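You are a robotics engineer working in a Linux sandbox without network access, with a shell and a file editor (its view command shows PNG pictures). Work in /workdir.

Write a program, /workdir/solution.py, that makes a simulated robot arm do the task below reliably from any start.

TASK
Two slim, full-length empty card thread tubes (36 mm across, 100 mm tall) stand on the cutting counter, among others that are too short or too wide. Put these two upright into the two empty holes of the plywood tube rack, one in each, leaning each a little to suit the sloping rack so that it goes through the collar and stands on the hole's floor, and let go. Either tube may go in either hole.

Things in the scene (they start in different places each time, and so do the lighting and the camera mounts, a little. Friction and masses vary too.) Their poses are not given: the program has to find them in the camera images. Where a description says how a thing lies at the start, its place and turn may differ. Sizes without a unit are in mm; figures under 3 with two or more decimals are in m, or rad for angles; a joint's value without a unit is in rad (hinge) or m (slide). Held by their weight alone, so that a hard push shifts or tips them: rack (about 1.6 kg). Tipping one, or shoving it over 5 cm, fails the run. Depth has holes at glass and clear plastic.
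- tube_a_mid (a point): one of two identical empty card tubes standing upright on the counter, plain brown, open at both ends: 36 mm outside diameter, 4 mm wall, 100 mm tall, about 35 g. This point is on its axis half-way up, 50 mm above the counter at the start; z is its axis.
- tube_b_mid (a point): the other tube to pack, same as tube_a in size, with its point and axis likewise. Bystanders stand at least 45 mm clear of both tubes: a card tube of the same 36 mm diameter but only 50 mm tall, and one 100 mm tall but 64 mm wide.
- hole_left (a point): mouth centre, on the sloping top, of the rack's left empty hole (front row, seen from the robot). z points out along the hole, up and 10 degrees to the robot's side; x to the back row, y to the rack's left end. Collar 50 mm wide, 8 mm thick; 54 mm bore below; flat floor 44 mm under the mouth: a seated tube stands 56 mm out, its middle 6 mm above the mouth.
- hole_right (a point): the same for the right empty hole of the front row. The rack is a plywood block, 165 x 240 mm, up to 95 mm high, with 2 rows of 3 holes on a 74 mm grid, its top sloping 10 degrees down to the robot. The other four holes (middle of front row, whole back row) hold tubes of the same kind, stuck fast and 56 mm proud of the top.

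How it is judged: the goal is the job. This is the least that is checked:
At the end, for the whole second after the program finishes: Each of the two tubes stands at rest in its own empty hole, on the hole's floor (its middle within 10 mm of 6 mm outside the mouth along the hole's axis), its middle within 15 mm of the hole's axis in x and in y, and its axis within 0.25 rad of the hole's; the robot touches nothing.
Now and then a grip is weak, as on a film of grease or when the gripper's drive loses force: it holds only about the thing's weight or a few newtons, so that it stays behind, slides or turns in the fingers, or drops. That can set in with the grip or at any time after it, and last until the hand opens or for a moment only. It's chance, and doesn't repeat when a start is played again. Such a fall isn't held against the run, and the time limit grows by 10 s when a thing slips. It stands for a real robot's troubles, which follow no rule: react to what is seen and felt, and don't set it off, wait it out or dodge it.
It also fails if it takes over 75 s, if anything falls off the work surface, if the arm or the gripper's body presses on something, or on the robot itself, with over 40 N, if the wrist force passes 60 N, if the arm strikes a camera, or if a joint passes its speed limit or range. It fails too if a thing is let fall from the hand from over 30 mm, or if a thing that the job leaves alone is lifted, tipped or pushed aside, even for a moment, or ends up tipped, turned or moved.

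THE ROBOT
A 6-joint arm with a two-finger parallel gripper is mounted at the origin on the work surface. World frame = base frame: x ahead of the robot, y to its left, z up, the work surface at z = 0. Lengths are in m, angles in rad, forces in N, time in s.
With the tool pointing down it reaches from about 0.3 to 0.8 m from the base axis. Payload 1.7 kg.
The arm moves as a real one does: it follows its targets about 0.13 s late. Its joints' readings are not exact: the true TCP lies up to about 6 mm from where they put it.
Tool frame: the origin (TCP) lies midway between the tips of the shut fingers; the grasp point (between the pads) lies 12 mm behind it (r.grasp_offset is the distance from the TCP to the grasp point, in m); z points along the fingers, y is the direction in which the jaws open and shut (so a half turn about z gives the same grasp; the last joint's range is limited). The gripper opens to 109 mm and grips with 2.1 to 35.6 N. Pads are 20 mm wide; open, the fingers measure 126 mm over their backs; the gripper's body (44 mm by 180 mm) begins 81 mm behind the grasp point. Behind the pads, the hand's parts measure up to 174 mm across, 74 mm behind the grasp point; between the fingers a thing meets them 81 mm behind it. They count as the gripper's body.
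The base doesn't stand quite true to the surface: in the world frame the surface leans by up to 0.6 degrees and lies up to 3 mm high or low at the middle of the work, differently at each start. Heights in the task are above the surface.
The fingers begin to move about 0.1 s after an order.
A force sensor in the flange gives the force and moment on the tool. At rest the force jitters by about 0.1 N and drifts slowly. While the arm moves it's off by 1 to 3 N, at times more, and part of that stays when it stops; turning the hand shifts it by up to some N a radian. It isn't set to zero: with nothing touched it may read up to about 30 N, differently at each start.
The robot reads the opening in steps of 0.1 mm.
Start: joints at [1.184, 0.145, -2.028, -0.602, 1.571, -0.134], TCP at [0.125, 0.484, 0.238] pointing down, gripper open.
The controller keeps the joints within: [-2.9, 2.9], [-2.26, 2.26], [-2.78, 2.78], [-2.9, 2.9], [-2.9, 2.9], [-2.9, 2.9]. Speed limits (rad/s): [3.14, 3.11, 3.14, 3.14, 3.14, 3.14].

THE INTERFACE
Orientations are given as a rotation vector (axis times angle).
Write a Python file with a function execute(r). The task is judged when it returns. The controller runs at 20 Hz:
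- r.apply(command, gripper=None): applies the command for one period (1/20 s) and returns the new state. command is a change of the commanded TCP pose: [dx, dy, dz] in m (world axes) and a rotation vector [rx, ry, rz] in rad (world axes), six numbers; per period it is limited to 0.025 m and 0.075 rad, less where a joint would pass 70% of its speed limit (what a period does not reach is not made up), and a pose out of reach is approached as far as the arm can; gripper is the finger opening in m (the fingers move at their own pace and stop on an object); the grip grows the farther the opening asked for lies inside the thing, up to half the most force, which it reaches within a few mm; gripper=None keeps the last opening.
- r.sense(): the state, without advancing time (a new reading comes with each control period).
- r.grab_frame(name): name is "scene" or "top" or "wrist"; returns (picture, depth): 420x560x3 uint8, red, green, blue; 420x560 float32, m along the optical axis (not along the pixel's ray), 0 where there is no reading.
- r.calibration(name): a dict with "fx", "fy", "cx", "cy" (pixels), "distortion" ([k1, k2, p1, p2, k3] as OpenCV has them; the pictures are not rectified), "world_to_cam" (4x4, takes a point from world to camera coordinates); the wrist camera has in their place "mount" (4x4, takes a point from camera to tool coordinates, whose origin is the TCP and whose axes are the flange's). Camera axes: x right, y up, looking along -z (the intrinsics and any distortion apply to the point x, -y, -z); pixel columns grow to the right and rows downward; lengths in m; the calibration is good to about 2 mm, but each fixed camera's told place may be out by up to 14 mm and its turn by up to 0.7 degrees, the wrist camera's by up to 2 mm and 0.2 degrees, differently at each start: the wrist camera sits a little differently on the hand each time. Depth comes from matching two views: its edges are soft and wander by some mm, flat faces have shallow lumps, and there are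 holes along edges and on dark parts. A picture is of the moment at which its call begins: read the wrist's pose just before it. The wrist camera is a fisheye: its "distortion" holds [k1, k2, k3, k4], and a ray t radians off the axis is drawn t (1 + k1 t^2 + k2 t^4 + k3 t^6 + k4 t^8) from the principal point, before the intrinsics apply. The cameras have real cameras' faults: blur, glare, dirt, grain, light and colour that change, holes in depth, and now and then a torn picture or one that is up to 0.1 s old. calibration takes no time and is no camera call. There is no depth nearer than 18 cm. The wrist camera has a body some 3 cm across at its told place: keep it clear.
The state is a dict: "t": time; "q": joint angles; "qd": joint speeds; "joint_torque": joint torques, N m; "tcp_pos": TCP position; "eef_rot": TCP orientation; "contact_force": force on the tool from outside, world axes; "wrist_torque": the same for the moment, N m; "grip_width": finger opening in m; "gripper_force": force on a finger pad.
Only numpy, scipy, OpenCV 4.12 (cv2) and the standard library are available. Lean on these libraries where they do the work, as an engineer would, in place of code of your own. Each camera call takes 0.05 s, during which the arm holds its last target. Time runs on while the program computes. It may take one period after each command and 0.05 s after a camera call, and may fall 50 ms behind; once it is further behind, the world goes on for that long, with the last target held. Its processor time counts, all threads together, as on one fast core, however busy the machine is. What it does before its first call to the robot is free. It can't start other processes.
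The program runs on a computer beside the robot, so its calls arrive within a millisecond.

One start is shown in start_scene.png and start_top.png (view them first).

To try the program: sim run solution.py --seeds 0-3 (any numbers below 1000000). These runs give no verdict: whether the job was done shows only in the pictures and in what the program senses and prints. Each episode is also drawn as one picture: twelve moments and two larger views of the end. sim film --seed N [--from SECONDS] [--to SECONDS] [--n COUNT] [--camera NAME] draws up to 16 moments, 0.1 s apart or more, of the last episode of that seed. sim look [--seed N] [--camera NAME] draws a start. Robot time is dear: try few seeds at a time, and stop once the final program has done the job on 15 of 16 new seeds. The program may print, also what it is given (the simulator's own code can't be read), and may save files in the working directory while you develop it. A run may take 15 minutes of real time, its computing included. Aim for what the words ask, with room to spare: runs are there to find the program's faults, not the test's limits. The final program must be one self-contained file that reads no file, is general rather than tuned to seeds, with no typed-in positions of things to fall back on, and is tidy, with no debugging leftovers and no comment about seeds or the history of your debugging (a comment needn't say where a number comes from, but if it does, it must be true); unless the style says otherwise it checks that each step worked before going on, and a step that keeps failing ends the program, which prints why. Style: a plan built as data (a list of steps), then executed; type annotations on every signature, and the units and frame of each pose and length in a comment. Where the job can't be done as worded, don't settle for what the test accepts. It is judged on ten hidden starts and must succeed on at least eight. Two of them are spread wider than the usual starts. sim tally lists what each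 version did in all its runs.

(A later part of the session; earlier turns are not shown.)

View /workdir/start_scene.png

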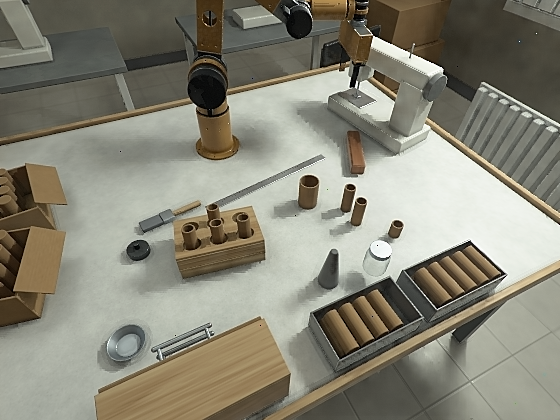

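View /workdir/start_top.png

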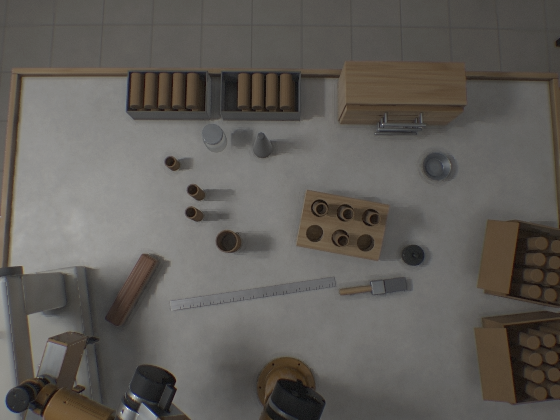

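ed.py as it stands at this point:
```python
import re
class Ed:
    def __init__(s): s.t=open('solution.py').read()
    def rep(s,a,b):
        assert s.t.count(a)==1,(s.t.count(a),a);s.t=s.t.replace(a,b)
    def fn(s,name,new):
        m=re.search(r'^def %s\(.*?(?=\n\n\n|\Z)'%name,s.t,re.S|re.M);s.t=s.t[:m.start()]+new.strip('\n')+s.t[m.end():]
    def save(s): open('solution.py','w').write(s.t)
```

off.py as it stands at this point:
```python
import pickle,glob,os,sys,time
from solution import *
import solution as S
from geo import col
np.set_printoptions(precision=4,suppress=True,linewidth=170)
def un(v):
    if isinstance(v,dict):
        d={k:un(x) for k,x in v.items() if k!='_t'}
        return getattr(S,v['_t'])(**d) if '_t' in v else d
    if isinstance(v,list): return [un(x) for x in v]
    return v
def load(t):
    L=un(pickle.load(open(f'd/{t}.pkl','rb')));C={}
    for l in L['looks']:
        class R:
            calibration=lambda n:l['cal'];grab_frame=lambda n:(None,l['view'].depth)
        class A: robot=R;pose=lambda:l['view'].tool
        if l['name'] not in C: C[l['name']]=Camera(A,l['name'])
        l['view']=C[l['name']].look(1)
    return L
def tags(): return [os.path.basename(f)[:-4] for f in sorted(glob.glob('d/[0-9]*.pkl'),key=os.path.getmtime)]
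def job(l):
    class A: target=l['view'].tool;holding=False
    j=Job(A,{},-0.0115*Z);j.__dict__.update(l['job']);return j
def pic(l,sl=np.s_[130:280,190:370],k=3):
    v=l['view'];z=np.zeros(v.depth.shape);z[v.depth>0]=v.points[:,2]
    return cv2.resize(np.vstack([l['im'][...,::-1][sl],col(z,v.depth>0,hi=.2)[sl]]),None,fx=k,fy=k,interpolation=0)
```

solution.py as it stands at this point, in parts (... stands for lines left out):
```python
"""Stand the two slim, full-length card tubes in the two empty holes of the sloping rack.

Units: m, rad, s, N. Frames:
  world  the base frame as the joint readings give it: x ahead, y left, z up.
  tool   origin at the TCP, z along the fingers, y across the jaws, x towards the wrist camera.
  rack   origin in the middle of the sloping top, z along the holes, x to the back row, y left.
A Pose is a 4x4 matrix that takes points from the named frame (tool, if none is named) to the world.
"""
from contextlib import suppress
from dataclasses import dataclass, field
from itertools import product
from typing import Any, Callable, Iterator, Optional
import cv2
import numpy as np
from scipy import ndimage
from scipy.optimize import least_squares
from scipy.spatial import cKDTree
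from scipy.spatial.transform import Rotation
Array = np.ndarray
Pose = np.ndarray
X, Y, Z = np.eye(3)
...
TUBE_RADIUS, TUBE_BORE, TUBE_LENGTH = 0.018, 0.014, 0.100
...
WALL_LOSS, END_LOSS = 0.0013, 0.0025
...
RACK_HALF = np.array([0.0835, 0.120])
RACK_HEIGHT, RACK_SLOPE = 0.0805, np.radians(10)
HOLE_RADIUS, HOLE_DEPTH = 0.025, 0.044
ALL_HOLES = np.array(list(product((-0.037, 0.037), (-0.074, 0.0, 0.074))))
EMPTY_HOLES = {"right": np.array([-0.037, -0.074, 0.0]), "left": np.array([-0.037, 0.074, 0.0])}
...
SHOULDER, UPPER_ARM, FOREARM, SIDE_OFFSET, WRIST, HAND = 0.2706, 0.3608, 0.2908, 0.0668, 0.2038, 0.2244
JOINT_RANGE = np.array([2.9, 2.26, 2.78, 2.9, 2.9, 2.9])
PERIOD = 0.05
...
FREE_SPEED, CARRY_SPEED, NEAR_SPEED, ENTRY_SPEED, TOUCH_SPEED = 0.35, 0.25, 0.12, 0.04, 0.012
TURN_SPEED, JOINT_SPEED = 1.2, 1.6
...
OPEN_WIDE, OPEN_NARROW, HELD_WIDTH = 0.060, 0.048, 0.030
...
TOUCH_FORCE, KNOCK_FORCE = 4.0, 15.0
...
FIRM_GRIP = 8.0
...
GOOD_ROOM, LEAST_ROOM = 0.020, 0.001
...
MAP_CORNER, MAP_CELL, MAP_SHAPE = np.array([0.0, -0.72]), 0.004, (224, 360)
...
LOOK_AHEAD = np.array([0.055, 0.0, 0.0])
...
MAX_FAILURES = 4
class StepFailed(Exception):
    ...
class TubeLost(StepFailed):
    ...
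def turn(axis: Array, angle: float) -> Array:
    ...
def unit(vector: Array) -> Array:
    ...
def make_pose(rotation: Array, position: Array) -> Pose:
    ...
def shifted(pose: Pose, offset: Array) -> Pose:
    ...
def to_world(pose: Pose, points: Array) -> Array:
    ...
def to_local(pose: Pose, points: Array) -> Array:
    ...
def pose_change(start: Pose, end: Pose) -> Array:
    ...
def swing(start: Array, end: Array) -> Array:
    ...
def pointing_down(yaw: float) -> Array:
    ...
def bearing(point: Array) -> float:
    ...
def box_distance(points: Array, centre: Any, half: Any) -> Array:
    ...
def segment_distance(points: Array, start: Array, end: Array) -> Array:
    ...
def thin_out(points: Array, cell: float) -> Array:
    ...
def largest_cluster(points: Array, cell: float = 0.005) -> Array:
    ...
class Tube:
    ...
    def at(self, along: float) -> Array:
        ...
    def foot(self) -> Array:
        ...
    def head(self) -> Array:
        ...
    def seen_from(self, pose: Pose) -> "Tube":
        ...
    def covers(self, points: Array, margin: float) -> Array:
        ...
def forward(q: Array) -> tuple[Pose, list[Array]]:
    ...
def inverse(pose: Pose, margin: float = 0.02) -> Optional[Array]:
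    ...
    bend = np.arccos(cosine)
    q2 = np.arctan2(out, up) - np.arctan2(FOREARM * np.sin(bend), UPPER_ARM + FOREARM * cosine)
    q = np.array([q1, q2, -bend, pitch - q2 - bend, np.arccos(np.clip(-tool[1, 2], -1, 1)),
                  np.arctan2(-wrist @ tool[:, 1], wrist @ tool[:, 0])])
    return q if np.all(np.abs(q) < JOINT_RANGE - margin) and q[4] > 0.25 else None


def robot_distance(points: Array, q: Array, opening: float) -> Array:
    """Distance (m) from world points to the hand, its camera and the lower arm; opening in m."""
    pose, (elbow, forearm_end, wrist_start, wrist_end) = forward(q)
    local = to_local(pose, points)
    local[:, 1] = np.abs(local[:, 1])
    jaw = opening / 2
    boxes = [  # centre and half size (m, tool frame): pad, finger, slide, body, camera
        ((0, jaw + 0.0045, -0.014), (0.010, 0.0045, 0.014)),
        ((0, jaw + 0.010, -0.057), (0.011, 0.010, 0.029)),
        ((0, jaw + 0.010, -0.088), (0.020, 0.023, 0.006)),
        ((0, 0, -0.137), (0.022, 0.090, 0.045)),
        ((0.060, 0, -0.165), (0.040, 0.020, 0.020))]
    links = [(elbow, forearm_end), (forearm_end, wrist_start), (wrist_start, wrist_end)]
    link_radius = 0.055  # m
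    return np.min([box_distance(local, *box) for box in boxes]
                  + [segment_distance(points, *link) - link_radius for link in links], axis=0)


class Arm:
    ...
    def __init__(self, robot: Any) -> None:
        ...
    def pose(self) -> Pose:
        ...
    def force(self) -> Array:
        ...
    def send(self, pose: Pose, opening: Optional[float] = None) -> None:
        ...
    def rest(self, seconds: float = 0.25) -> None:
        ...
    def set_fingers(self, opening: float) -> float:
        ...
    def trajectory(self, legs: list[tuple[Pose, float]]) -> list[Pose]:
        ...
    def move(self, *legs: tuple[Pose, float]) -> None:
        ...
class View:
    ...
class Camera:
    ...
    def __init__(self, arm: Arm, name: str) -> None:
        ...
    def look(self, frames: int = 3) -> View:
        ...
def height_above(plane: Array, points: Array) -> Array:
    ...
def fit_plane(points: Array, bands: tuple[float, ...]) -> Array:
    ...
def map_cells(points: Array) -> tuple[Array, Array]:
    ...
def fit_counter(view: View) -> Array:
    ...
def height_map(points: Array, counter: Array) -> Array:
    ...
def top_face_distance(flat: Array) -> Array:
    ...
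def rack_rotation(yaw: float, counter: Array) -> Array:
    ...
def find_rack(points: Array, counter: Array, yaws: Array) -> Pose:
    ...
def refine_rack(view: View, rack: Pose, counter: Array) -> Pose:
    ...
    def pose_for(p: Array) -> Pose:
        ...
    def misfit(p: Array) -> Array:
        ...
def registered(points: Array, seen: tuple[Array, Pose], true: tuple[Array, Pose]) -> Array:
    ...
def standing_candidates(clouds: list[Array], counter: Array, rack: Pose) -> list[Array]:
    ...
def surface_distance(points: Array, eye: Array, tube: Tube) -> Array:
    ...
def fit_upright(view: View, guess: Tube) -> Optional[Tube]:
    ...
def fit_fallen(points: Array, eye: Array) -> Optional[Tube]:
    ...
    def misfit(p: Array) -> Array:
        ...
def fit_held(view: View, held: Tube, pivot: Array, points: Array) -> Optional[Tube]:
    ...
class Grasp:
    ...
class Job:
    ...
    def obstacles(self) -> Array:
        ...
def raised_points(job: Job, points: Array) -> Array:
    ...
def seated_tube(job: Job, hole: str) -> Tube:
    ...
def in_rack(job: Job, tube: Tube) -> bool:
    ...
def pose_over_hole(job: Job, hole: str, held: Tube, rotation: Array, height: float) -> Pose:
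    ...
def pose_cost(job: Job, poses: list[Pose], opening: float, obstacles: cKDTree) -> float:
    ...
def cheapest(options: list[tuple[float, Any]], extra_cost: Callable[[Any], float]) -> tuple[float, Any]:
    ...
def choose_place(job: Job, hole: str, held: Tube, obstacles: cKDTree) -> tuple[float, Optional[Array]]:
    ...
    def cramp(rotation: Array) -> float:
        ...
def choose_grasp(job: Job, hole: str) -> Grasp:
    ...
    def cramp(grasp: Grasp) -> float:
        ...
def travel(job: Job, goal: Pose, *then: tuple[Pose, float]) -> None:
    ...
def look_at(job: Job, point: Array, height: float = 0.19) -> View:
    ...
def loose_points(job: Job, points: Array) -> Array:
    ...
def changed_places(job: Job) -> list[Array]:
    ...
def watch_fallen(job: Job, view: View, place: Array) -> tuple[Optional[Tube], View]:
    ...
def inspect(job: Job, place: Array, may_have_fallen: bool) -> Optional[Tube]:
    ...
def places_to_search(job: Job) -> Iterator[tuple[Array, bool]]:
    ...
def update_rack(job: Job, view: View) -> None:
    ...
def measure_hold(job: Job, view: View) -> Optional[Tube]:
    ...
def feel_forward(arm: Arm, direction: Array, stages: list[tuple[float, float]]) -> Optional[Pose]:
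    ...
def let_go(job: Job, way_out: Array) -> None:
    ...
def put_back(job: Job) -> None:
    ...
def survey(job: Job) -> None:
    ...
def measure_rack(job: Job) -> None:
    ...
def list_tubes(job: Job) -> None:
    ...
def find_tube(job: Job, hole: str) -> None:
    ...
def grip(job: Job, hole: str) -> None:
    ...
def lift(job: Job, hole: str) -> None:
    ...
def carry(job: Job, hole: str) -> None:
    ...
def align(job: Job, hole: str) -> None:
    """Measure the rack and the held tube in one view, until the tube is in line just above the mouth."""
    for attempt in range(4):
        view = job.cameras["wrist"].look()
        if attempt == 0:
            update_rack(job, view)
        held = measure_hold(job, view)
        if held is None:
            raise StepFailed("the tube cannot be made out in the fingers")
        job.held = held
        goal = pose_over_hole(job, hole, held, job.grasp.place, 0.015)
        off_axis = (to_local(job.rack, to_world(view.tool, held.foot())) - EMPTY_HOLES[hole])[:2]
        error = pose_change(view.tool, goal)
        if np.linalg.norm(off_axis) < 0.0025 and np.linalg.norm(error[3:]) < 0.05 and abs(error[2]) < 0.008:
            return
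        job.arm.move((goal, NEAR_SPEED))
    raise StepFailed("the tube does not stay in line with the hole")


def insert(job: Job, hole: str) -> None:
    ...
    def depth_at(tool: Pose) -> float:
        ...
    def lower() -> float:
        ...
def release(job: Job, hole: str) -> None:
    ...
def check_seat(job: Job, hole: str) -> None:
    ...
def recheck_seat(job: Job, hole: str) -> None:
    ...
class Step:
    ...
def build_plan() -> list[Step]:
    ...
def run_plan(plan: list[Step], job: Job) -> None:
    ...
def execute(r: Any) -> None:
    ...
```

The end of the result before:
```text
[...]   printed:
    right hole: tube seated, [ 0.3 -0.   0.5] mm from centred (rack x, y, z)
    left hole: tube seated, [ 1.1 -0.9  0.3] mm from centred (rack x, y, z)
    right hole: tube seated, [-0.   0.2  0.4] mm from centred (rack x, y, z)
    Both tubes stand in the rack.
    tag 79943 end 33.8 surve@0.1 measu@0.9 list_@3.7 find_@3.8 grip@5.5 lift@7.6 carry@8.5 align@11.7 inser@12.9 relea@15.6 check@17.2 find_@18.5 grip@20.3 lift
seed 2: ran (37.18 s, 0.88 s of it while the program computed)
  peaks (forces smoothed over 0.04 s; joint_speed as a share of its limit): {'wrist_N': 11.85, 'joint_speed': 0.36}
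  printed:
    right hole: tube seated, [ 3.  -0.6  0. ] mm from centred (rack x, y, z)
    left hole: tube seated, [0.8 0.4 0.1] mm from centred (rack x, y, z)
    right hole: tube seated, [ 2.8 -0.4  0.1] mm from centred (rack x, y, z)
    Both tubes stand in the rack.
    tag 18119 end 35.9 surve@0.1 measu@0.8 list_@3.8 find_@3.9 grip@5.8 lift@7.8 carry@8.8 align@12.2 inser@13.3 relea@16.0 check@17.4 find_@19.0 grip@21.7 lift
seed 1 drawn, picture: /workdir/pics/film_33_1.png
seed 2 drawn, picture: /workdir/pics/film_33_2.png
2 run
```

```bash
cd /workdir; python3 - <<'E'
from ed import Ed
e=Ed()
e.rep("and abs(error[2]) < 0.008:","and error[2] > -0.008:")
e.save()
E
cat > t2.py <<'E'
from off import *
L=load('72346');l=L['looks'][3];r0=l['job']['rack']
class A:
    target=l['view'].tool;holding=False
    def move(*legs): A.target=legs[-1][0]
for x,y,yaw in [(.37,0,0),(.40,0,0),(.40,-.1,.5),(.40,-.1,-.5),(.72,0,.4),(.72,-.3,-.4),(.72,-.35,.5),(.5,-.4,.5)]:
  for tx,ty in[(.3,.25),(.33,.45),(.7,.4),(.78,.2)]:
    j=job(l);j.arm=A;P=to_local(r0,j.obstacles);P=P[box_distance(P[:,:2],0,RACK_HALF)<.02]
    j.rack=make_pose(rack_rotation(yaw,j.counter),[x,y,r0[2,3]]);j.scenery=j.close_ups=to_world(j.rack,P)
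    j.cameras={'wrist':type('C',(),{'look':lambda:0})};j.tube=Tube(np.array([tx,ty,.053]),Z)
    try:
        look_at(j,j.rack[:3,3],.25);o=[]
        for h in EMPTY_HOLES:
            look_at(j,j.tube.middle);g=choose_grasp(j,h);look_at(j,seated_tube(j,h).head());o.append(round(g.held.axis[0],2))
            o.append(inverse(shifted(g.pick,Z*.19)) is not None)
        print(x,y,yaw,tx,ty,o)
    except StepFailed as e: print(x,y,yaw,tx,ty,e)
E
python3 t2.py | sed 's/np.float64//g'
cat solution.py tail.py > aim.py; cat >> aim.py <<'E'
_al=align
def align(job,hole):
    _al(job,hole);job.arm.move((shifted(job.arm.target,np.array([0,.010,0]) if hole=='left' else np.array([-.009,-.004,0])),.1))
E
sim run aim.py --seeds 26 | cut -c1-200; sed -n '/what the program knows/,$p' solution.py; awk 'length>120' solution.py
```

```text
0.37 0 0 0.3 0.25 [(-0.34), True, (-0.34), True]
0.37 0 0 0.33 0.45 [(-0.34), True, (-0.34), True]
0.37 0 0 0.7 0.4 [(-0.34), False, (-0.34), False]
0.37 0 0 0.78 0.2 [(-0.34), False, (-0.34), False]
0.4 0 0 0.3 0.25 [(-0.17), True, (-0.17), True]
0.4 0 0 0.33 0.45 [(-0.17), True, (-0.17), True]
0.4 0 0 0.7 0.4 [(-0.17), False, (-0.17), False]
0.4 0 0 0.78 0.2 [(-0.17), False, (-0.17), False]
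0.4 -0.1 0.5 0.3 0.25 [(-0.17), True, (-0.34), True]
0.4 -0.1 0.5 0.33 0.45 [(0.0), True, (-0.34), True]
0.4 -0.1 0.5 0.7 0.4 [(0.0), True, (-0.34), False]
0.4 -0.1 0.5 0.78 0.2 [(0.0), True, (-0.34), False]
0.4 -0.1 -0.5 0.3 0.25 [(-0.34), True, (-0.17), True]
0.4 -0.1 -0.5 0.33 0.45 [(-0.34), True, (-0.17), True]
0.4 -0.1 -0.5 0.7 0.4 [(-0.34), False, (-0.17), False]
0.4 -0.1 -0.5 0.78 0.2 [(-0.34), False, (-0.17), False]
0.72 0 0.4 0.3 0.25 [(-0.17), True, (-0.17), True]
0.72 0 0.4 0.33 0.45 [(0.0), True, (0.0), True]
0.72 0 0.4 0.7 0.4 [(0.0), True, (0.0), True]
0.72 0 0.4 0.78 0.2 [(0.0), True, (0.0), True]
0.72 -0.3 -0.4 0.3 0.25 [(-0.17), True, (-0.17), True]
0.72 -0.3 -0.4 0.33 0.45 [(0.0), True, (0.0), True]
0.72 -0.3 -0.4 0.7 0.4 [(0.0), True, (0.0), True]
0.72 -0.3 -0.4 0.78 0.2 [(0.0), True, (0.0), True]
0.72 -0.35 0.5 0.3 0.25 [(-0.17), True, (-0.17), True]
0.72 -0.35 0.5 0.33 0.45 [(0.0), True, (0.0), True]
0.72 -0.35 0.5 0.7 0.4 [(0.0), True, (0.0), True]
0.72 -0.35 0.5 0.78 0.2 [(0.0), True, (0.0), True]
0.5 -0.4 0.5 0.3 0.25 [(-0.17), True, (-0.17), True]
0.5 -0.4 0.5 0.33 0.45 [(0.0), True, (0.0), True]
0.5 -0.4 0.5 0.7 0.4 [(0.0), True, (0.0), True]
0.5 -0.4 0.5 0.78 0.2 [(0.0), True, (0.0), True]
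seed 26: ran (51.98 s, 0.88 s of it while the program computed)
  peaks (forces smoothed over 0.04 s; joint_speed as a share of its limit): {'wrist_N': 14.83, 'joint_speed': 0.44}
  printed:
    right hole: the tube met the collar, trying a little aside
    right hole: the tube met the collar, trying a little aside
    right hole: the tube met the collar, trying a little aside
    right hole: the tube met the collar, trying a little aside
    right hole: tube seated, [-5.6 -2.  -0.1] mm from centred (rack x, y, z)
    left hole: the tube met the collar, trying a little aside
    left hole: the tube met the collar, trying a little aside
    left hole: the tube met the collar, trying a little aside
    left hole: tube seated, [0.9 5.5 0.1] mm from centred (rack x, y, z)
    right hole: tube seated, [-5.3 -2.   0.1] mm from centred (rack x, y, z)
    Both tubes stand in the rack.
    tag 14352 end 50.7 surve@0.1 measu@0.8 list_@3.8 find_@3.8 grip@5.7 lift@7.7 carry@8.6 align@12.2 inser@14.0 relea@25.6 check@27.1 find_@28.3 grip@30.2 lift@33.0 carry@33.9 align@36.8 inser@38.5 r
seed 26 drawn, picture: /workdir/pics/film_34_26.png
1 run
# ---------------------------------------------------------------- what the program knows

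@dataclass
class Grasp:
    pick: Pose  # tool pose at which the fingers close
    approach: Array  # m, world: from there to where the approach begins
    opening: float  # m, during the approach
    held: Tube  # the gripped tube, tool frame
    place: Array  # world rotation of the tool over the hole


@dataclass
class Job:
    arm: Arm
    cameras: dict[str, Camera]
    grasp_point: Array  # m, tool frame
    first_views: dict[str, View] = field(default_factory=dict)
    counter: Optional[Array] = None  # plane (a, b, c), world frame
    rack: Optional[Pose] = None  # rack frame to world
    scenery: Optional[Array] = None  # m, world: points on things that stand still
    close_ups: Array = field(default_factory=lambda: np.empty((0, 3)))  # m, world: the same, seen close up
    candidates: list[Array] = field(default_factory=list)  # m, world: middles of likely tubes
    tube: Optional[Tube] = None  # the tube being packed, where it was last seen at rest
    grasp: Optional[Grasp] = None
    held: Optional[Tube] = None  # tool frame, as last measured
    seated: dict[str, Tube] = field(default_factory=dict)

    @property
    def obstacles(self) -> Array:
        """Every point (m, world) that the robot must keep clear of."""
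        return np.vstack([self.scenery, self.close_ups])


def raised_points(job: Job, points: Array) -> Array:
    """A thinned set of the world points that are on the map and stand out from the counter."""
    return thin_out(points[map_cells(points)[1] & (height_above(job.counter, points) > 0.012)], 0.005)


def seated_tube(job: Job, hole: str) -> Tube:
    """Where a tube stands (world frame) when it is centred on the floor of this hole."""
    middle = EMPTY_HOLES[hole] + Z * (TUBE_LENGTH / 2 - HOLE_DEPTH)
    return Tube(to_world(job.rack, middle), job.rack[:3, 2])


def in_rack(job: Job, tube: Tube) -> bool:
    """Whether the foot of a tube (world frame) is down a hole, where no camera can see it."""
    foot = to_local(job.rack, tube.foot())
    return bool(box_distance(foot[:2], 0, RACK_HALF) < 0 and foot[2] < 0)


def pose_over_hole(job: Job, hole: str, held: Tube, rotation: Array, height: float) -> Pose:
    """Tool pose near `rotation` with the held tube on the hole's axis, foot `height` (m) above the mouth."""
    rotation = swing(rotation @ held.axis, job.rack[:3, 2]) @ rotation
    return make_pose(rotation, to_world(job.rack, EMPTY_HOLES[hole] + height * Z) - rotation @ held.foot())


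def pose_cost(job: Job, poses: list[Pose], opening: float, obstacles: cKDTree) -> float:
    """How cramped the tool poses are at this opening (m): 0 with room to spare, inf if impossible."""
    joints = [inverse(pose, 0.08) for pose in poses]
    if any(q is None for q in joints):
        return np.inf
    room = GOOD_ROOM
    for pose, q in zip(poses, joints):
        links = np.array(forward(q)[1][1:])
        corners = to_world(pose, np.array(  # m, tool frame: the body's and the camera's
            [*product((-0.022, 0.022), (-0.09, 0.09), (-0.092,)), (0.1, 0, -0.145)]))
        centres = [*links, links[1:].mean(axis=0), *corners, to_world(pose, -0.03 * Z)]
        near = np.unique(np.concatenate(obstacles.query_ball_point(centres, 0.095))).astype(int)
        room = min(room, robot_distance(obstacles.data[near], q, opening).min(initial=room),
                   height_above(job.counter, links).min() - 0.07,
                   height_above(job.counter, corners).min() - 0.01)
        tips = to_world(pose, np.array([*product((-0.01, 0.01), (-opening / 2 - 0.009, opening / 2 + 0.009), (0,))]))
        if room < LEAST_ROOM or height_above(job.counter, tips).min() < 0.004:
            return np.inf
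    slack = (JOINT_RANGE - np.abs(joints)).min()  # rad
    return 6 * (1 - room / GOOD_ROOM) ** 2 + 4 * max(0.3 - slack, 0)


def cheapest(options: list[tuple[float, Any]], extra_cost: Callable[[Any], float]) -> tuple[float, Any]:
    """The (cost, option) with the least sum of its listed cost and its extra cost, or (inf, None)."""
    best = (np.inf, None)
    for cost, option in sorted(options, key=lambda entry: entry[0]):
        if cost >= best[0]:
            break
        total = cost + extra_cost(option)
        if total < best[0]:
            best = (total, option)
    return best


def choose_place(job: Job, hole: str, held: Tube, obstacles: cKDTree) -> tuple[float, Optional[Array]]:
    """The cost and the world rotation of the tool that suit putting the held tube in this hole."""
    upright = swing(pointing_down(0) @ held.axis, Z) @ pointing_down(0)
    options = [(0.5 * abs(spin), job.rack[:3, :3] @ turn(Z, spin) @ upright)
               for spin in np.radians(np.arange(-180, 180, 15))]

    def cramp(rotation: Array) -> float:
        poses = [pose_over_hole(job, hole, held, rotation, height) for height in (-HOLE_DEPTH, 0.02, 0.1)]
        return pose_cost(job, poses, OPEN_NARROW, obstacles)

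    return cheapest(options, cramp)


def choose_grasp(job: Job, hole: str) -> Grasp:
    """A grasp near the tube's head that has room and reach both at the tube and at the hole."""
    obstacles = cKDTree(job.obstacles)
    if job.tube.axis[2] > 0.6:
        ends, leans, spins = [job.tube], (10, 0, 20, -10), range(-180, 180, 15)  # degrees
        along, aside = 0.020, 0.0  # m from the tube's middle to the grasp point: along its axis, and off it
    else:
        ends = [job.tube, Tube(job.tube.middle, -job.tube.axis)]
        leans, spins = (45, -45, 60, -60, 35, 75, -75), (0, 180)
        along, aside = 0.025, 0.003
    options = []
    for rank, lean in enumerate(np.radians(leans)):
        axis = turn(Y, lean) @ -Z
        held = Tube(job.grasp_point - along * axis + aside * unit(Z - axis[2] * axis), axis)
        place_cost, place = choose_place(job, hole, held, obstacles)
        for tube, spin, opening in product(ends, np.radians(spins), (OPEN_WIDE, OPEN_NARROW)):
            heading = bearing(tube.middle if tube.axis[2] > 0.6 else tube.axis) + spin
            rotation = swing(Z, tube.axis) @ pointing_down(heading) @ turn(Y, -lean)
            pick = make_pose(rotation, tube.middle - rotation @ held.middle)
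            approach = 0.065 * (tube.axis if tube.axis[2] > 0.6 else unit(Z - rotation[2, 1] * rotation[:, 1]))
            effort = np.linalg.norm(pose_change(job.arm.target, pick)[3:])
            cost = place_cost + 0.2 * rank + 0.4 * effort + 1.5 * (opening == OPEN_NARROW)
            options.append((cost, Grasp(pick, approach, opening, held, place)))

    def cramp(grasp: Grasp) -> float:
        poses = [shifted(grasp.pick, share * grasp.approach) for share in (0, 0.5, 1, 2)]
        return pose_cost(job, poses, grasp.opening, obstacles)

    grasp = cheapest(options, cramp)[1]
    if grasp is None:
        raise StepFailed("no grasp of the tube is both within reach and clear of other things")
    return grasp


def travel(job: Job, goal: Pose, *then: tuple[Pose, float]) -> None:
    """Go up, across and down to the goal (a tool pose), above whatever is on the way."""
    start = job.arm.target
    if job.arm.holding:
        speed, width, hang = CARRY_SPEED, 0.05 + abs(job.held.foot()[0]), np.linalg.norm(job.held.foot())
    else:
        speed, width, hang = FREE_SPEED, 0.07, 0.0  # m/s, m to each side, m below the TCP
    on_way = segment_distance(job.obstacles[:, :2], start[:2, 3], goal[:2, 3]) < width
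    level = job.obstacles[on_way, 2].max(initial=TUBE_LENGTH) + hang + 0.04  # m, world z of the TCP
    over = [shifted(pose, Z * max(level - pose[2, 3], 0)) for pose in (start, goal)]
    job.arm.move((over[0], 0.7 * speed), (over[1], speed), (goal, 0.7 * speed), *then)


def look_at(job: Job, point: Array, height: float = 0.19) -> View:
    """A wrist view of a world point (m), with the TCP at least `height` (m) above the counter."""
    height = max(height, height_above(job.counter, point) + 0.08)
    options = []
    for yaw, tilt, extra in product((0, 0.8, -0.8, 1.6, -1.6), (0, 0.25, -0.25, 0.5, -0.5), (0, 0.05, 0.12)):
        rotation = turn(Z, bearing(point)) @ turn(Y, tilt) @ pointing_down(yaw)
        position = point - rotation @ LOOK_AHEAD
        position += rotation[:, 2] * (height + extra - height_above(job.counter, position)) / rotation[2, 2]
        options.append((abs(yaw) + 2 * abs(tilt) + 8 * extra, make_pose(rotation, position)))
    obstacles = cKDTree(job.obstacles)
    pose = cheapest(options, lambda option: pose_cost(job, [option], OPEN_WIDE, obstacles))[1]
    if pose is None:
        raise StepFailed("the wrist camera cannot be brought over the place")
    travel(job, pose)
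    return job.cameras["wrist"].look()


def loose_points(job: Job, points: Array) -> Array:
    """The world points that belong neither to the counter, nor the rack, nor the other scenery."""
    points = points[height_above(job.counter, points) > 0.010]
    local = to_local(job.rack, points)
    points = points[(box_distance(local[:, :2], 0, RACK_HALF) > 0.005) | (local[:, 2] > 0.006)
                    | (local[:, 0] < -RACK_HALF[0] + local[:, 2] * np.tan(RACK_SLOPE) - 0.004)]
    return points[cKDTree(job.scenery).query(points, distance_upper_bound=0.007)[0] > 0.007]


def changed_places(job: Job) -> list[Array]:
    """Where (m, world) the fixed cameras see a low thing that was not there at first, largest first."""
    found = []
    for name, before in job.first_views.items():
        view = job.cameras[name].look()
        seen = view.depth > 0
        points = np.zeros((*seen.shape, 3))
        points[seen] = view.points
        height = height_above(fit_counter(view), points)
        nearer = seen & (before.depth - view.depth > 0.015)
        robot = ndimage.binary_dilation(nearer & (height > 0.18), iterations=4)
        labels, count = ndimage.label(ndimage.binary_opening(nearer & ~robot & (height > 0.012), np.ones((3, 3))))
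        for label in np.flatnonzero(np.bincount(labels.ravel())[1:] > 40) + 1:
            blob = labels == label
            place = np.median(points[blob], axis=0)
            place[2] += np.median(height[blob]) - height_above(job.counter, place)
            packed = any(tube.covers(place[None], 0.02)[0] for tube in job.seated.values())
            if 0.2 < np.hypot(*place[:2]) < 0.9 and not packed:
                found.append((blob.sum(), place))
    return [place for _, place in sorted(found, key=lambda entry: -entry[0])]


def watch_fallen(job: Job, view: View, place: Array) -> tuple[Optional[Tube], View]:
    """Follow a fallen tube near a world point until it is at rest; also returns the last view."""
    previous = None
    for _ in range(10):
        near = view.points[np.linalg.norm(view.points[:, :2] - place[:2], axis=1) < 0.11]
        tube = fit_fallen(largest_cluster(loose_points(job, near)), view.eye)
        if tube is None or height_above(job.counter, tube.foot()) < -0.008:
            break
        if previous is not None and np.linalg.norm(tube.middle - previous.middle) < 0.002:
            return tube, view
        if np.linalg.norm(to_local(view.tool, tube.middle)[:2] - LOOK_AHEAD[:2]) > 0.05:
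            view = look_at(job, tube.middle)
        else:
            job.arm.rest(0.3)
            view = job.cameras["wrist"].look()
        previous, place = tube, tube.middle
    return None, view


def inspect(job: Job, place: Array, may_have_fallen: bool) -> Optional[Tube]:
    """Look closely at a world point; if a slim, full-length tube is there, map what surrounds it."""
    view = look_at(job, place)
    standing = place + Z * (TUBE_LENGTH / 2 - height_above(job.counter, place))
    tube = fit_upright(view, Tube(standing, unit(np.r_[-job.counter[:2], 1])))
    if tube is None and may_have_fallen:
        tube, view = watch_fallen(job, view, place)
    if tube is not None:
        close = view.points[np.linalg.norm(view.points - tube.middle, axis=1) < 0.22]
        earlier = job.close_ups[~tube.covers(job.close_ups, 0.016)]
        job.close_ups = raised_points(job, np.vstack([close[~tube.covers(close, 0.008)], earlier]))
        job.scenery = job.scenery[~tube.covers(job.scenery, 0.020)]
        job.candidates = [other for other in job.candidates if not tube.covers(other[None], 0.013)[0]]
    return tube


def places_to_search(job: Job) -> Iterator[tuple[Array, bool]]:
    """World points (m) where the next tube may be, each with whether it may have fallen there."""
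    if job.tube is None:
        yield from ((place, False) for place in list(job.candidates))
    elif np.linalg.norm(job.arm.target[:2, 3] - job.tube.middle[:2]) < 0.08:
        yield job.tube.middle, True
    # The arm hides part of the counter from the fixed cameras, so they look with it at two places.
    over_rack = job.rack[:3, 3]
    for place in (over_rack, turn(Z, -0.6) @ over_rack):
        look_at(job, place, 0.30)
        yield from ((change, True) for change in changed_places(job)[:2])


def update_rack(job: Job, view: View) -> None:
    """Measure the rack afresh, which cancels the arm's local error; a poor view leaves it as it was."""
    if unit(to_local(job.rack, view.eye))[2] > np.sin(np.radians(45)):
        with suppress(StepFailed):
            job.rack = refine_rack(view, job.rack, job.counter)


def measure_hold(job: Job, view: View) -> Optional[Tube]:
    """The held tube (tool frame) as a wrist view shows it, or None if it cannot be made out."""
    near = view.points[np.linalg.norm(view.points - view.tool[:3, 3], axis=1) < 0.13]
    held = fit_held(view, job.held, job.grasp_point, loose_points(job, near))
    if held is not None:
        return held
    # A tube held at a slant is too near for depth, but it must still hide what lies behind it.
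    eye = to_local(view.tool, view.eye)
    rays = to_local(view.tool, view.points) - eye
    lengths = np.linalg.norm(rays, axis=1)
    for along in (-0.04, 0.04):  # m from the tube's middle
        sight = job.held.at(along) - eye
        if np.sum((rays @ unit(sight) > lengths * np.cos(0.04)) & (lengths > np.linalg.norm(sight) + 0.03)) > 15:
            return None
    return job.held


def feel_forward(arm: Arm, direction: Array, stages: list[tuple[float, float]]) -> Optional[Pose]:
    """Advance along a world direction by stages (length in m, speed in m/s) until something is felt.

    Returns the tool pose at the touch, with the load taken off again, or None without a touch.
    """
    steps = [speed * PERIOD for length, speed in stages for _ in range(round(length / speed / PERIOD))]
    forces = [arm.force()]
    for step in steps + [0.0] * 4:
        arm.send(shifted(arm.target, direction * step))
        unloaded = np.median(forces[-20:], axis=0)
        if (unloaded - arm.force()) @ direction > TOUCH_FORCE:
            touch = arm.pose()
            arm.send(shifted(arm.target, -direction * 3 * step))
            for _ in range(10):
                arm.send(shifted(arm.target, -direction * 0.0004))
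                if (unloaded - arm.force()) @ direction < TOUCH_FORCE:
                    break
            return touch
        forces.append(arm.force())
    return None


def let_go(job: Job, way_out: Array) -> None:
    """Open the fingers a little and withdraw by `way_out` (m, world)."""
    job.arm.holding = False
    if job.arm.set_fingers(OPEN_NARROW) < OPEN_NARROW - 0.004:
        raise StepFailed("the fingers did not open")
    job.arm.move((shifted(job.arm.target, way_out), NEAR_SPEED))


def put_back(job: Job) -> None:
    """Set a tube that has only just been raised down where it was, and let go."""
    up = unit(job.grasp.approach)
    raised = (job.arm.target[:3, 3] - job.grasp.pick[:3, 3]) @ up
    feel_forward(job.arm, -up, [(raised, 2 * TOUCH_SPEED)])
    let_go(job, job.grasp.approach)


# ---------------------------------------------------------------- steps

def survey(job: Job) -> None:
    """Find the rack and map the counter with the fixed cameras."""
    job.first_views = {name: job.cameras[name].look(5) for name in ("top", "scene")}
    view = job.first_views["top"]
    job.counter = fit_counter(view)
    job.rack = find_rack(view.points, job.counter, np.radians(np.arange(-72, 73, 6)))
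    job.rack = refine_rack(view, job.rack, job.counter)
    state = job.arm.robot.sense()
    points = raised_points(job, view.points)
    points = points[(points[:, 2] < 0.35) & (np.hypot(points[:, 0], points[:, 1]) > 0.2)]
    # Depth smears from the robot's outline down the rays, so whole rays near the robot are left out.
    keep = np.ones(len(points), bool)
    for level in np.arange(0.25, 0.7, 0.08):  # m, world z
        on_ray = view.eye + (points - view.eye) * ((level - view.eye[2]) / (points[:, 2:] - view.eye[2]))
        keep &= robot_distance(on_ray, state["q"], state["grip_width"]) > 0.04
    job.scenery = points[keep]


def measure_rack(job: Job) -> None:
    """Measure the counter and the rack with the wrist camera and bring the map into line."""
    job.arm.send(job.arm.target, OPEN_WIDE)
    view = look_at(job, job.rack[:3, 3], 0.25)
    counter = fit_counter(view)
    rack = refine_rack(view, find_rack(view.points, counter, np.array([bearing(job.rack[:3, 0])])), counter)
    job.scenery = registered(job.scenery, (job.counter, job.rack), (counter, rack))
    job.rack, job.counter = rack, counter
    job.close_ups = raised_points(job, view.points[np.linalg.norm(view.points - rack[:3, 3], axis=1) < 0.4])


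def list_tubes(job: Job) -> None:
    """List the places where a slim, full-length tube seems to stand."""
    clouds = [job.scenery, job.close_ups]
    view = job.first_views["scene"]
    counter = fit_counter(view)
    near_rack = view.points[np.linalg.norm(view.points - job.rack[:3, 3], axis=1) < 0.2]
    rack = find_rack(near_rack, counter, np.array([bearing(job.rack[:3, 0])]))
    clouds.append(raised_points(job, registered(view.points, (counter, rack), (job.counter, job.rack))))
    job.candidates = standing_candidates(clouds, job.counter, job.rack)
    if len(job.candidates) < len(EMPTY_HOLES):
        raise StepFailed("fewer than two slim, full-length tubes are in view")


def find_tube(job: Job, hole: str) -> None:
    """Measure the next tube, or find again the one that got away, and choose how to grasp it."""
    if job.arm.holding:
        put_back(job)
    job.arm.send(job.arm.target, OPEN_WIDE)
    for place, may_have_fallen in places_to_search(job):
        tube = inspect(job, place, may_have_fallen)
        if tube is not None:
            job.tube = tube
            job.grasp = choose_grasp(job, hole)
            return
    raise StepFailed("no slim, full-length tube was found")


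def grip(job: Job, hole: str) -> None:
    """Put the fingers round the tube, close them and check the width of what they hold."""
    grasp = job.grasp
    job.arm.send(job.arm.target, grasp.opening)
    travel(job, shifted(grasp.pick, grasp.approach),
           (shifted(grasp.pick, 0.15 * grasp.approach), NEAR_SPEED), (grasp.pick, ENTRY_SPEED))
    width = job.arm.set_fingers(2 * TUBE_RADIUS - 0.012)
    if abs(width - 2 * TUBE_RADIUS) > 0.004:
        let_go(job, grasp.approach)
        raise StepFailed(f"the fingers closed to {1000 * width:.1f} mm, which is not the tube's width")
    job.arm.holding = True
    planned = Tube(to_world(grasp.pick, grasp.held.middle), grasp.pick[:3, :3] @ grasp.held.axis)
    job.held = Tube(planned.seen_from(job.arm.pose()).middle * (X + Z), grasp.held.axis)


def lift(job: Job, hole: str) -> None:
    """Raise the tube a little and check that it came along and is firmly held."""
    grasp = job.grasp
    job.arm.move((shifted(grasp.pick, 0.020 * unit(grasp.approach)), NEAR_SPEED))
    held = measure_hold(job, job.cameras["wrist"].look())
    if held is not None and np.linalg.norm(held.foot() - job.held.foot()) <= 0.009:
        job.held = held
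    elif not in_rack(job, job.tube):
        raise StepFailed("the tube slid or turned in the fingers")
    if job.arm.robot.sense()["gripper_force"] < FIRM_GRIP:
        raise StepFailed("the grip has lost its force")
    if in_rack(job, job.tube):
        job.arm.move((shifted(grasp.pick, grasp.approach), NEAR_SPEED))


def carry(job: Job, hole: str) -> None:
    """Bring the tube over the hole, leaning as the hole does."""
    high, low = (pose_over_hole(job, hole, job.held, job.grasp.place, height) for height in (0.075, 0.045))
    travel(job, high, (low, NEAR_SPEED))


def align(job: Job, hole: str) -> None:
    """Measure the rack and the held tube in one view, until the tube is in line just above the mouth."""
    for attempt in range(4):
        view = job.cameras["wrist"].look()
        if attempt == 0:
            update_rack(job, view)
        held = measure_hold(job, view)
        if held is None:
            raise StepFailed("the tube cannot be made out in the fingers")
        job.held = held
        goal = pose_over_hole(job, hole, held, job.grasp.place, 0.015)
        off_axis = (to_local(job.rack, to_world(view.tool, held.foot())) - EMPTY_HOLES[hole])[:2]
        error = pose_change(view.tool, goal)
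        if np.linalg.norm(off_axis) < 0.0025 and np.linalg.norm(error[3:]) < 0.05 and error[2] > -0.008:
            return
        job.arm.move((goal, NEAR_SPEED))
    raise StepFailed("the tube does not stay in line with the hole")


def insert(job: Job, hole: str) -> None:
    """Lower the tube along the hole's axis to the floor; if it meets the collar, try a little aside."""
    def depth_at(tool: Pose) -> float:
        """How far (m) the tube's foot is below the mouth."""
        return -to_local(job.rack, to_world(tool, job.held.foot()))[2]

    def lower() -> float:
        """Go down, slowly at the mouth and at the floor, and return the depth (m) reached."""
        depth = depth_at(job.arm.pose())
        ends = np.maximum([depth, -0.005, 0.005, HOLE_DEPTH - 0.006, HOLE_DEPTH + 0.006], depth)
        speeds = (ENTRY_SPEED, ENTRY_SPEED / 2, ENTRY_SPEED, TOUCH_SPEED)
        touch = feel_forward(job.arm, -axis, list(zip(np.diff(ends), speeds)))
        return depth_at(job.arm.pose() if touch is None else touch)

    axis = job.rack[:3, 2]
    centred = shifted(job.arm.target, axis * (depth_at(job.arm.pose()) + 0.007))
    asides = [job.rack[:3, :3] @ turn(Z, angle) @ X * 0.006 for angle in np.radians([180, 60, -60, 0, 120, -120])]
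    while True:
        depth = lower()
        if 0.015 < depth < HOLE_DEPTH - 0.008:
            depth = lower()  # an early floor counts only if it is felt twice
        if depth > 0.015:
            return
        job.arm.move((shifted(job.arm.target, axis * max(depth + 0.007, 0.007)), ENTRY_SPEED))
        if not asides:
            raise StepFailed("the tube keeps meeting the collar")
        print(f"{hole} hole: the tube met the collar, trying a little aside")
        job.arm.move((shifted(centred, asides.pop(0)), NEAR_SPEED))


def release(job: Job, hole: str) -> None:
    """Let go of the tube and withdraw along the hole's axis."""
    job.tube = seated_tube(job, hole)
    let_go(job, 0.06 * job.tube.axis)


def check_seat(job: Job, hole: str) -> None:
    """See that the tube's rim is where that of a tube standing on the hole's floor must be."""
    view = look_at(job, seated_tube(job, hole).head())
    update_rack(job, view)
    ideal = seated_tube(job, hole)
    tube = fit_upright(view, ideal)
    if tube is None:
        raise StepFailed("no upright tube is seen in the hole")
    offset = (tube.middle - ideal.middle) @ job.rack[:3, :3]  # m, rack frame
    if np.hypot(*offset[:2]) > 0.011 or abs(offset[2]) > 0.006:
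        raise StepFailed(f"the tube's rim is {np.round(1000 * offset, 1)} mm from its place")
    job.seated[hole], job.tube = tube, None
    on_tube = raised_points(job, view.points[tube.covers(view.points, 0.003)])
    job.scenery = np.vstack([job.scenery, on_tube])
    print(f"{hole} hole: tube seated, {np.round(1000 * offset, 1)} mm from centred (rack x, y, z)")


def recheck_seat(job: Job, hole: str) -> None:
    """See that later work has not disturbed a tube that was seated."""
    job.tube = job.seated.pop(hole)
    job.scenery = job.scenery[~job.tube.covers(job.scenery, 0.004)]
    check_seat(job, hole)


# ---------------------------------------------------------------- plan

@dataclass(frozen=True)
class Step:
    action: Callable[..., None]  # called with the job and `arguments`; raises StepFailed
    arguments: tuple[str, ...]
    resume_at: Callable[..., None]  # the action to go back to when this one fails
    fills: Optional[str] = None  # the step is skipped while this hole has its tube


def build_plan() -> list[Step]:
    plan = [Step(survey, (), resume_at=survey),
            Step(measure_rack, (), resume_at=measure_rack),
            Step(list_tubes, (), resume_at=measure_rack)]
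    for hole in EMPTY_HOLES:
        plan += [Step(find_tube, (hole,), resume_at=find_tube, fills=hole),
                 Step(grip, (hole,), resume_at=find_tube, fills=hole),
                 Step(lift, (hole,), resume_at=find_tube, fills=hole),
                 Step(carry, (hole,), resume_at=carry, fills=hole),
                 Step(align, (hole,), resume_at=carry, fills=hole),
                 Step(insert, (hole,), resume_at=carry, fills=hole),
                 Step(release, (hole,), resume_at=release, fills=hole),
                 Step(check_seat, (hole,), resume_at=find_tube, fills=hole)]
    return plan + [Step(recheck_seat, (hole,), resume_at=find_tube) for hole in list(EMPTY_HOLES)[:-1]]


def run_plan(plan: list[Step], job: Job) -> None:
    """Do the steps in order, going back after a failure and stopping if a step keeps failing."""
    positions = {(step.action, step.arguments): index for index, step in enumerate(plan)}
    failures = [0] * len(plan)
    index = 0
    while index < len(plan):
        step = plan[index]
        try:
            if step.fills not in job.seated:
                step.action(job, *step.arguments)
            index += 1
        except StepFailed as failure:
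            name = " ".join((step.action.__name__, *step.arguments))
            print(f"{job.arm.robot.sense()['t']:.1f} s: {name} failed: {failure}")
            failures[index] += 1
            if failures[index] >= MAX_FAILURES:
                print(f"Stopping with the job unfinished: {name} failed {MAX_FAILURES} times ({failure}).")
                return
            index = positions[find_tube if isinstance(failure, TubeLost) else step.resume_at, step.arguments]
    print("Both tubes stand in the rack.")


def execute(r: Any) -> None:
    arm = Arm(r)
    cameras = {name: Camera(arm, name) for name in ("top", "scene", "wrist")}
    run_plan(build_plan(), Job(arm, cameras, -r.grasp_offset * Z))
```

```bash
cd /workdir; python3 - <<'E'
from ed import Ed
e=Ed()
e.rep('''    over = [shifted(pose, Z * max(level - pose[2, 3], 0)) for pose in (start, goal)]
    job.arm.move((over[0], 0.7 * speed), (over[1], speed), (goal, 0.7 * speed), *then)
''','''    rising, over_start, over_goal = (within_reach(shifted(pose, Z * share * max(level - pose[2, 3], 0)))
                                     for pose, share in ((start, 0.65), (start, 1), (goal, 1)))
    climb = 0.7 * speed
    job.arm.move((rising, climb), (over_start, climb), (over_goal, speed), (goal, climb), *then)
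''')
e.rep('''def robot_distance(''','''def within_reach(pose: Pose) -> Pose:
    """The tool pose, moved towards or away from the base by as little as makes it reachable."""
    outwards = unit(pose[:3, 3] * (X + Y))
    for centimetres in sorted(range(-10, 11), key=abs):
        moved = shifted(pose, outwards * centimetres / 100)
        if inverse(moved, 0.04) is not None:
            return moved
    raise StepFailed("a waypoint is out of reach")


def robot_distance(''')
e.rep('''        job.arm.move((goal, NEAR_SPEED))
''','''        # After the first move, what is left includes the arm's own standing error.
        job.arm.move((shifted(goal, (attempt > 0) * (job.arm.target - view.tool)[:3, 3]), NEAR_SPEED))
''')
e.rep("labels, count = ndimage.label(ndimage.binary_opening(nearer & ~robot & (height > 0.012), np.ones((3, 3))))","labels = ndimage.label(ndimage.binary_opening(nearer & ~robot & (height > 0.012), np.ones((3, 3))))[0]")
e.rep('''        tips = to_world(pose, np.array([*product((-0.01, 0.01), (-opening / 2 - 0.009, opening / 2 + 0.009), (0,))]))
''','''        tips = to_world(pose, np.array(  # m, tool frame: the fingertips' outer corners
            [*product((-0.01, 0.01), (-opening / 2 - 0.009, opening / 2 + 0.009), (0,))]))
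''')
e.rep('''    """A grasp near the tube's head that has room and reach both at the tube and at the hole."""
    obstacles = cKDTree(job.obstacles)
    if job.tube.axis[2] > 0.6:
''','''    """A grasp near the tube's head that has room and reach both at the tube and at the hole.

    The lean is the angle between the fingers and the tube; the spin turns the hand about the tube.
    """
    obstacles = cKDTree(job.obstacles)
    standing = job.tube.axis[2] > 0.6
    if standing:
''')
e.rep("tube.middle if tube.axis[2] > 0.6 else","tube.middle if standing else")
e.rep("(tube.axis if tube.axis[2] > 0.6 else unit(Z - rotation[2, 1] * rotation[:, 1]))","(tube.axis if standing else Z)  # m, world")
e.rep('''    centred = shifted(job.arm.target, axis * (depth_at(job.arm.pose()) + 0.007))
''','''    # The tool pose with the foot just above the mouth, and the shifts to try from it (m, world).
    centred = shifted(job.arm.target, axis * (depth_at(job.arm.pose()) + 0.007))
''')
e.rep("- EMPTY_HOLES[hole])[:2]\n","- EMPTY_HOLES[hole])[:2]  # m, rack frame\n")
e.rep("Units: m, rad, s, N. Frames:","Units, also of bare numbers in the code, unless stated otherwise: m, rad, s, N. Frames:")
e.save()
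E
python3 t2.py | grep -vc '\['; awk 'length>120' solution.py; grep -n "print(" solution.py; sim run solution.py --seeds 100-107 | cut -c1-170
```

```text
0
1041:        print(f"{hole} hole: the tube met the collar, trying a little aside")
1065:    print(f"{hole} hole: tube seated, {np.round(1000 * offset, 1)} mm from centred (rack x, y, z)")
1114:            print(f"{job.arm.robot.sense()['t']:.1f} s: {name} failed: {failure}")
1117:                print(f"Stopping with the job unfinished: {name} failed {MAX_FAILURES} times ({failure}).")
1120:    print("Both tubes stand in the rack.")
seed 100: ran (35.64 s, 0.89 s of it while the program computed)
  peaks (forces smoothed over 0.04 s; joint_speed as a share of its limit): {'wrist_N': 8.0, 'joint_speed': 0.46}
  printed:
    right hole: tube seated, [1.8 0.4 0.3] mm from centred (rack x, y, z)
    left hole: tube seated, [-0.5  1.   0.1] mm from centred (rack x, y, z)
    right hole: tube seated, [2.2 0.7 0.3] mm from centred (rack x, y, z)
    Both tubes stand in the rack.
seed 101: ran (41.74 s, 1.19 s of it while the program computed)
  peaks (forces smoothed over 0.04 s; joint_speed as a share of its limit): {'wrist_N': 17.0, 'joint_speed': 0.4}
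  printed:
    8.3 s: lift right failed: the grip has lost its force
    right hole: tube seated, [-1.   0.5 -0. ] mm from centred (rack x, y, z)
    left hole: tube seated, [ 1.7  0.2 -0.2] mm from centred (rack x, y, z)
    right hole: tube seated, [-1.1 -0.   0. ] mm from centred (rack x, y, z)
    Both tubes stand in the rack.
seed 102: stopped at 75.00 s: out of time (75.0 s, 0.7 s of it while the program computed)
  peaks (forces smoothed over 0.04 s; joint_speed as a share of its limit): {'wrist_N': 7.89, 'joint_speed': 0.43}
  printed:
    right hole: tube seated, [-1.9 -0.1  0.2] mm from centred (rack x, y, z)
    38.0 s: find_tube left failed: no slim, full-length tube was found
    51.6 s: find_tube left failed: no slim, full-length tube was found
    65.2 s: find_tube left failed: no slim, full-length tube was found
seed 103: ran (34.72 s, 0.87 s of it while the program computed)
  peaks (forces smoothed over 0.04 s; joint_speed as a share of its limit): {'wrist_N': 12.95, 'joint_speed': 0.48}
  printed:
    right hole: tube seated, [-1.9  0.3  0.3] mm from centred (rack x, y, z)
    left hole: tube seated, [ 1.2 -0.4 -0.1] mm from centred (rack x, y, z)
    right hole: tube seated, [-1.8 -0.2  0.1] mm from centred (rack x, y, z)
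    Both tubes stand in the rack.
seed 104: ran (35.81 s, 0.91 s of it while the program computed)
  peaks (forces smoothed over 0.04 s; joint_speed as a share of its limit): {'wrist_N': 12.02, 'joint_speed': 0.42}
  printed:
    right hole: tube seated, [ 1.5 -0.4 -0. ] mm from centred (rack x, y, z)
    left hole: tube seated, [-0.7  0.4 -0.1] mm from centred (rack x, y, z)
    right hole: tube seated, [ 1.6 -0.3  0.1] mm from centred (rack x, y, z)
    Both tubes stand in the rack.
seed 105: ran (40.24 s, 1.24 s of it while the program computed)
  peaks (forces smoothed over 0.04 s; joint_speed as a share of its limit): {'wrist_N': 9.01, 'joint_speed': 0.43}
  printed:
    right hole: tube seated, [ 1.  -0.5  0.2] mm from centred (rack x, y, z)
    22.4 s: lift left failed: the tube slid or turned in the fingers
    left hole: tube seated, [ 0.3 -0.1  0.3] mm from centred (rack x, y, z)
    right hole: tube seated, [ 1.2 -0.6  0.4] mm from centred (rack x, y, z)
    Both tubes stand in the rack.
seed 106: ran (42.73 s, 0.98 s of it while the program computed)
  peaks (forces smoothed over 0.04 s; joint_speed as a share of its limit): {'wrist_N': 12.52, 'joint_speed': 0.4}
  printed:
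    right hole: tube seated, [ 1.3 -0.1 -0. ] mm from centred (rack x, y, z)
    23.9 s: lift left failed: the grip has lost its force
    left hole: tube seated, [ 0.4  0.9 -0.1] mm from centred (rack x, y, z)
    right hole: tube seated, [ 2.  -0.1  0.1] mm from centred (rack x, y, z)
    Both tubes stand in the rack.
seed 107: ran (34.78 s, 0.88 s of it while the program computed)
  peaks (forces smoothed over 0.04 s; joint_speed as a share of its limit): {'wrist_N': 11.55, 'joint_speed': 0.44}
  printed:
    right hole: tube seated, [-1.2  0.3  0.2] mm from centred (rack x, y, z)
    left hole: tube seated, [ 0.2 -1.   0. ] mm from centred (rack x, y, z)
    right hole: tube seated, [-1.1  0.1  0.1] mm from centred (rack x, y, z)
    Both tubes stand in the rack.
seed 100 drawn, picture: /workdir/pics/film_42_100.png
seed 101 drawn, picture: /workdir/pics/film_42_101.png
seed 102 drawn, picture: /workdir/pics/film_42_102.png
seed 103 drawn, picture: /workdir/pics/film_42_103.png
seed 104 drawn, picture: /workdir/pics/film_42_104.png
seed 105 drawn, picture: /workdir/pics/film_42_105.png
seed 106 drawn, picture: /workdir/pics/film_42_106.png
seed 107 drawn, picture: /workdir/pics/film_42_107.png
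8 run
```

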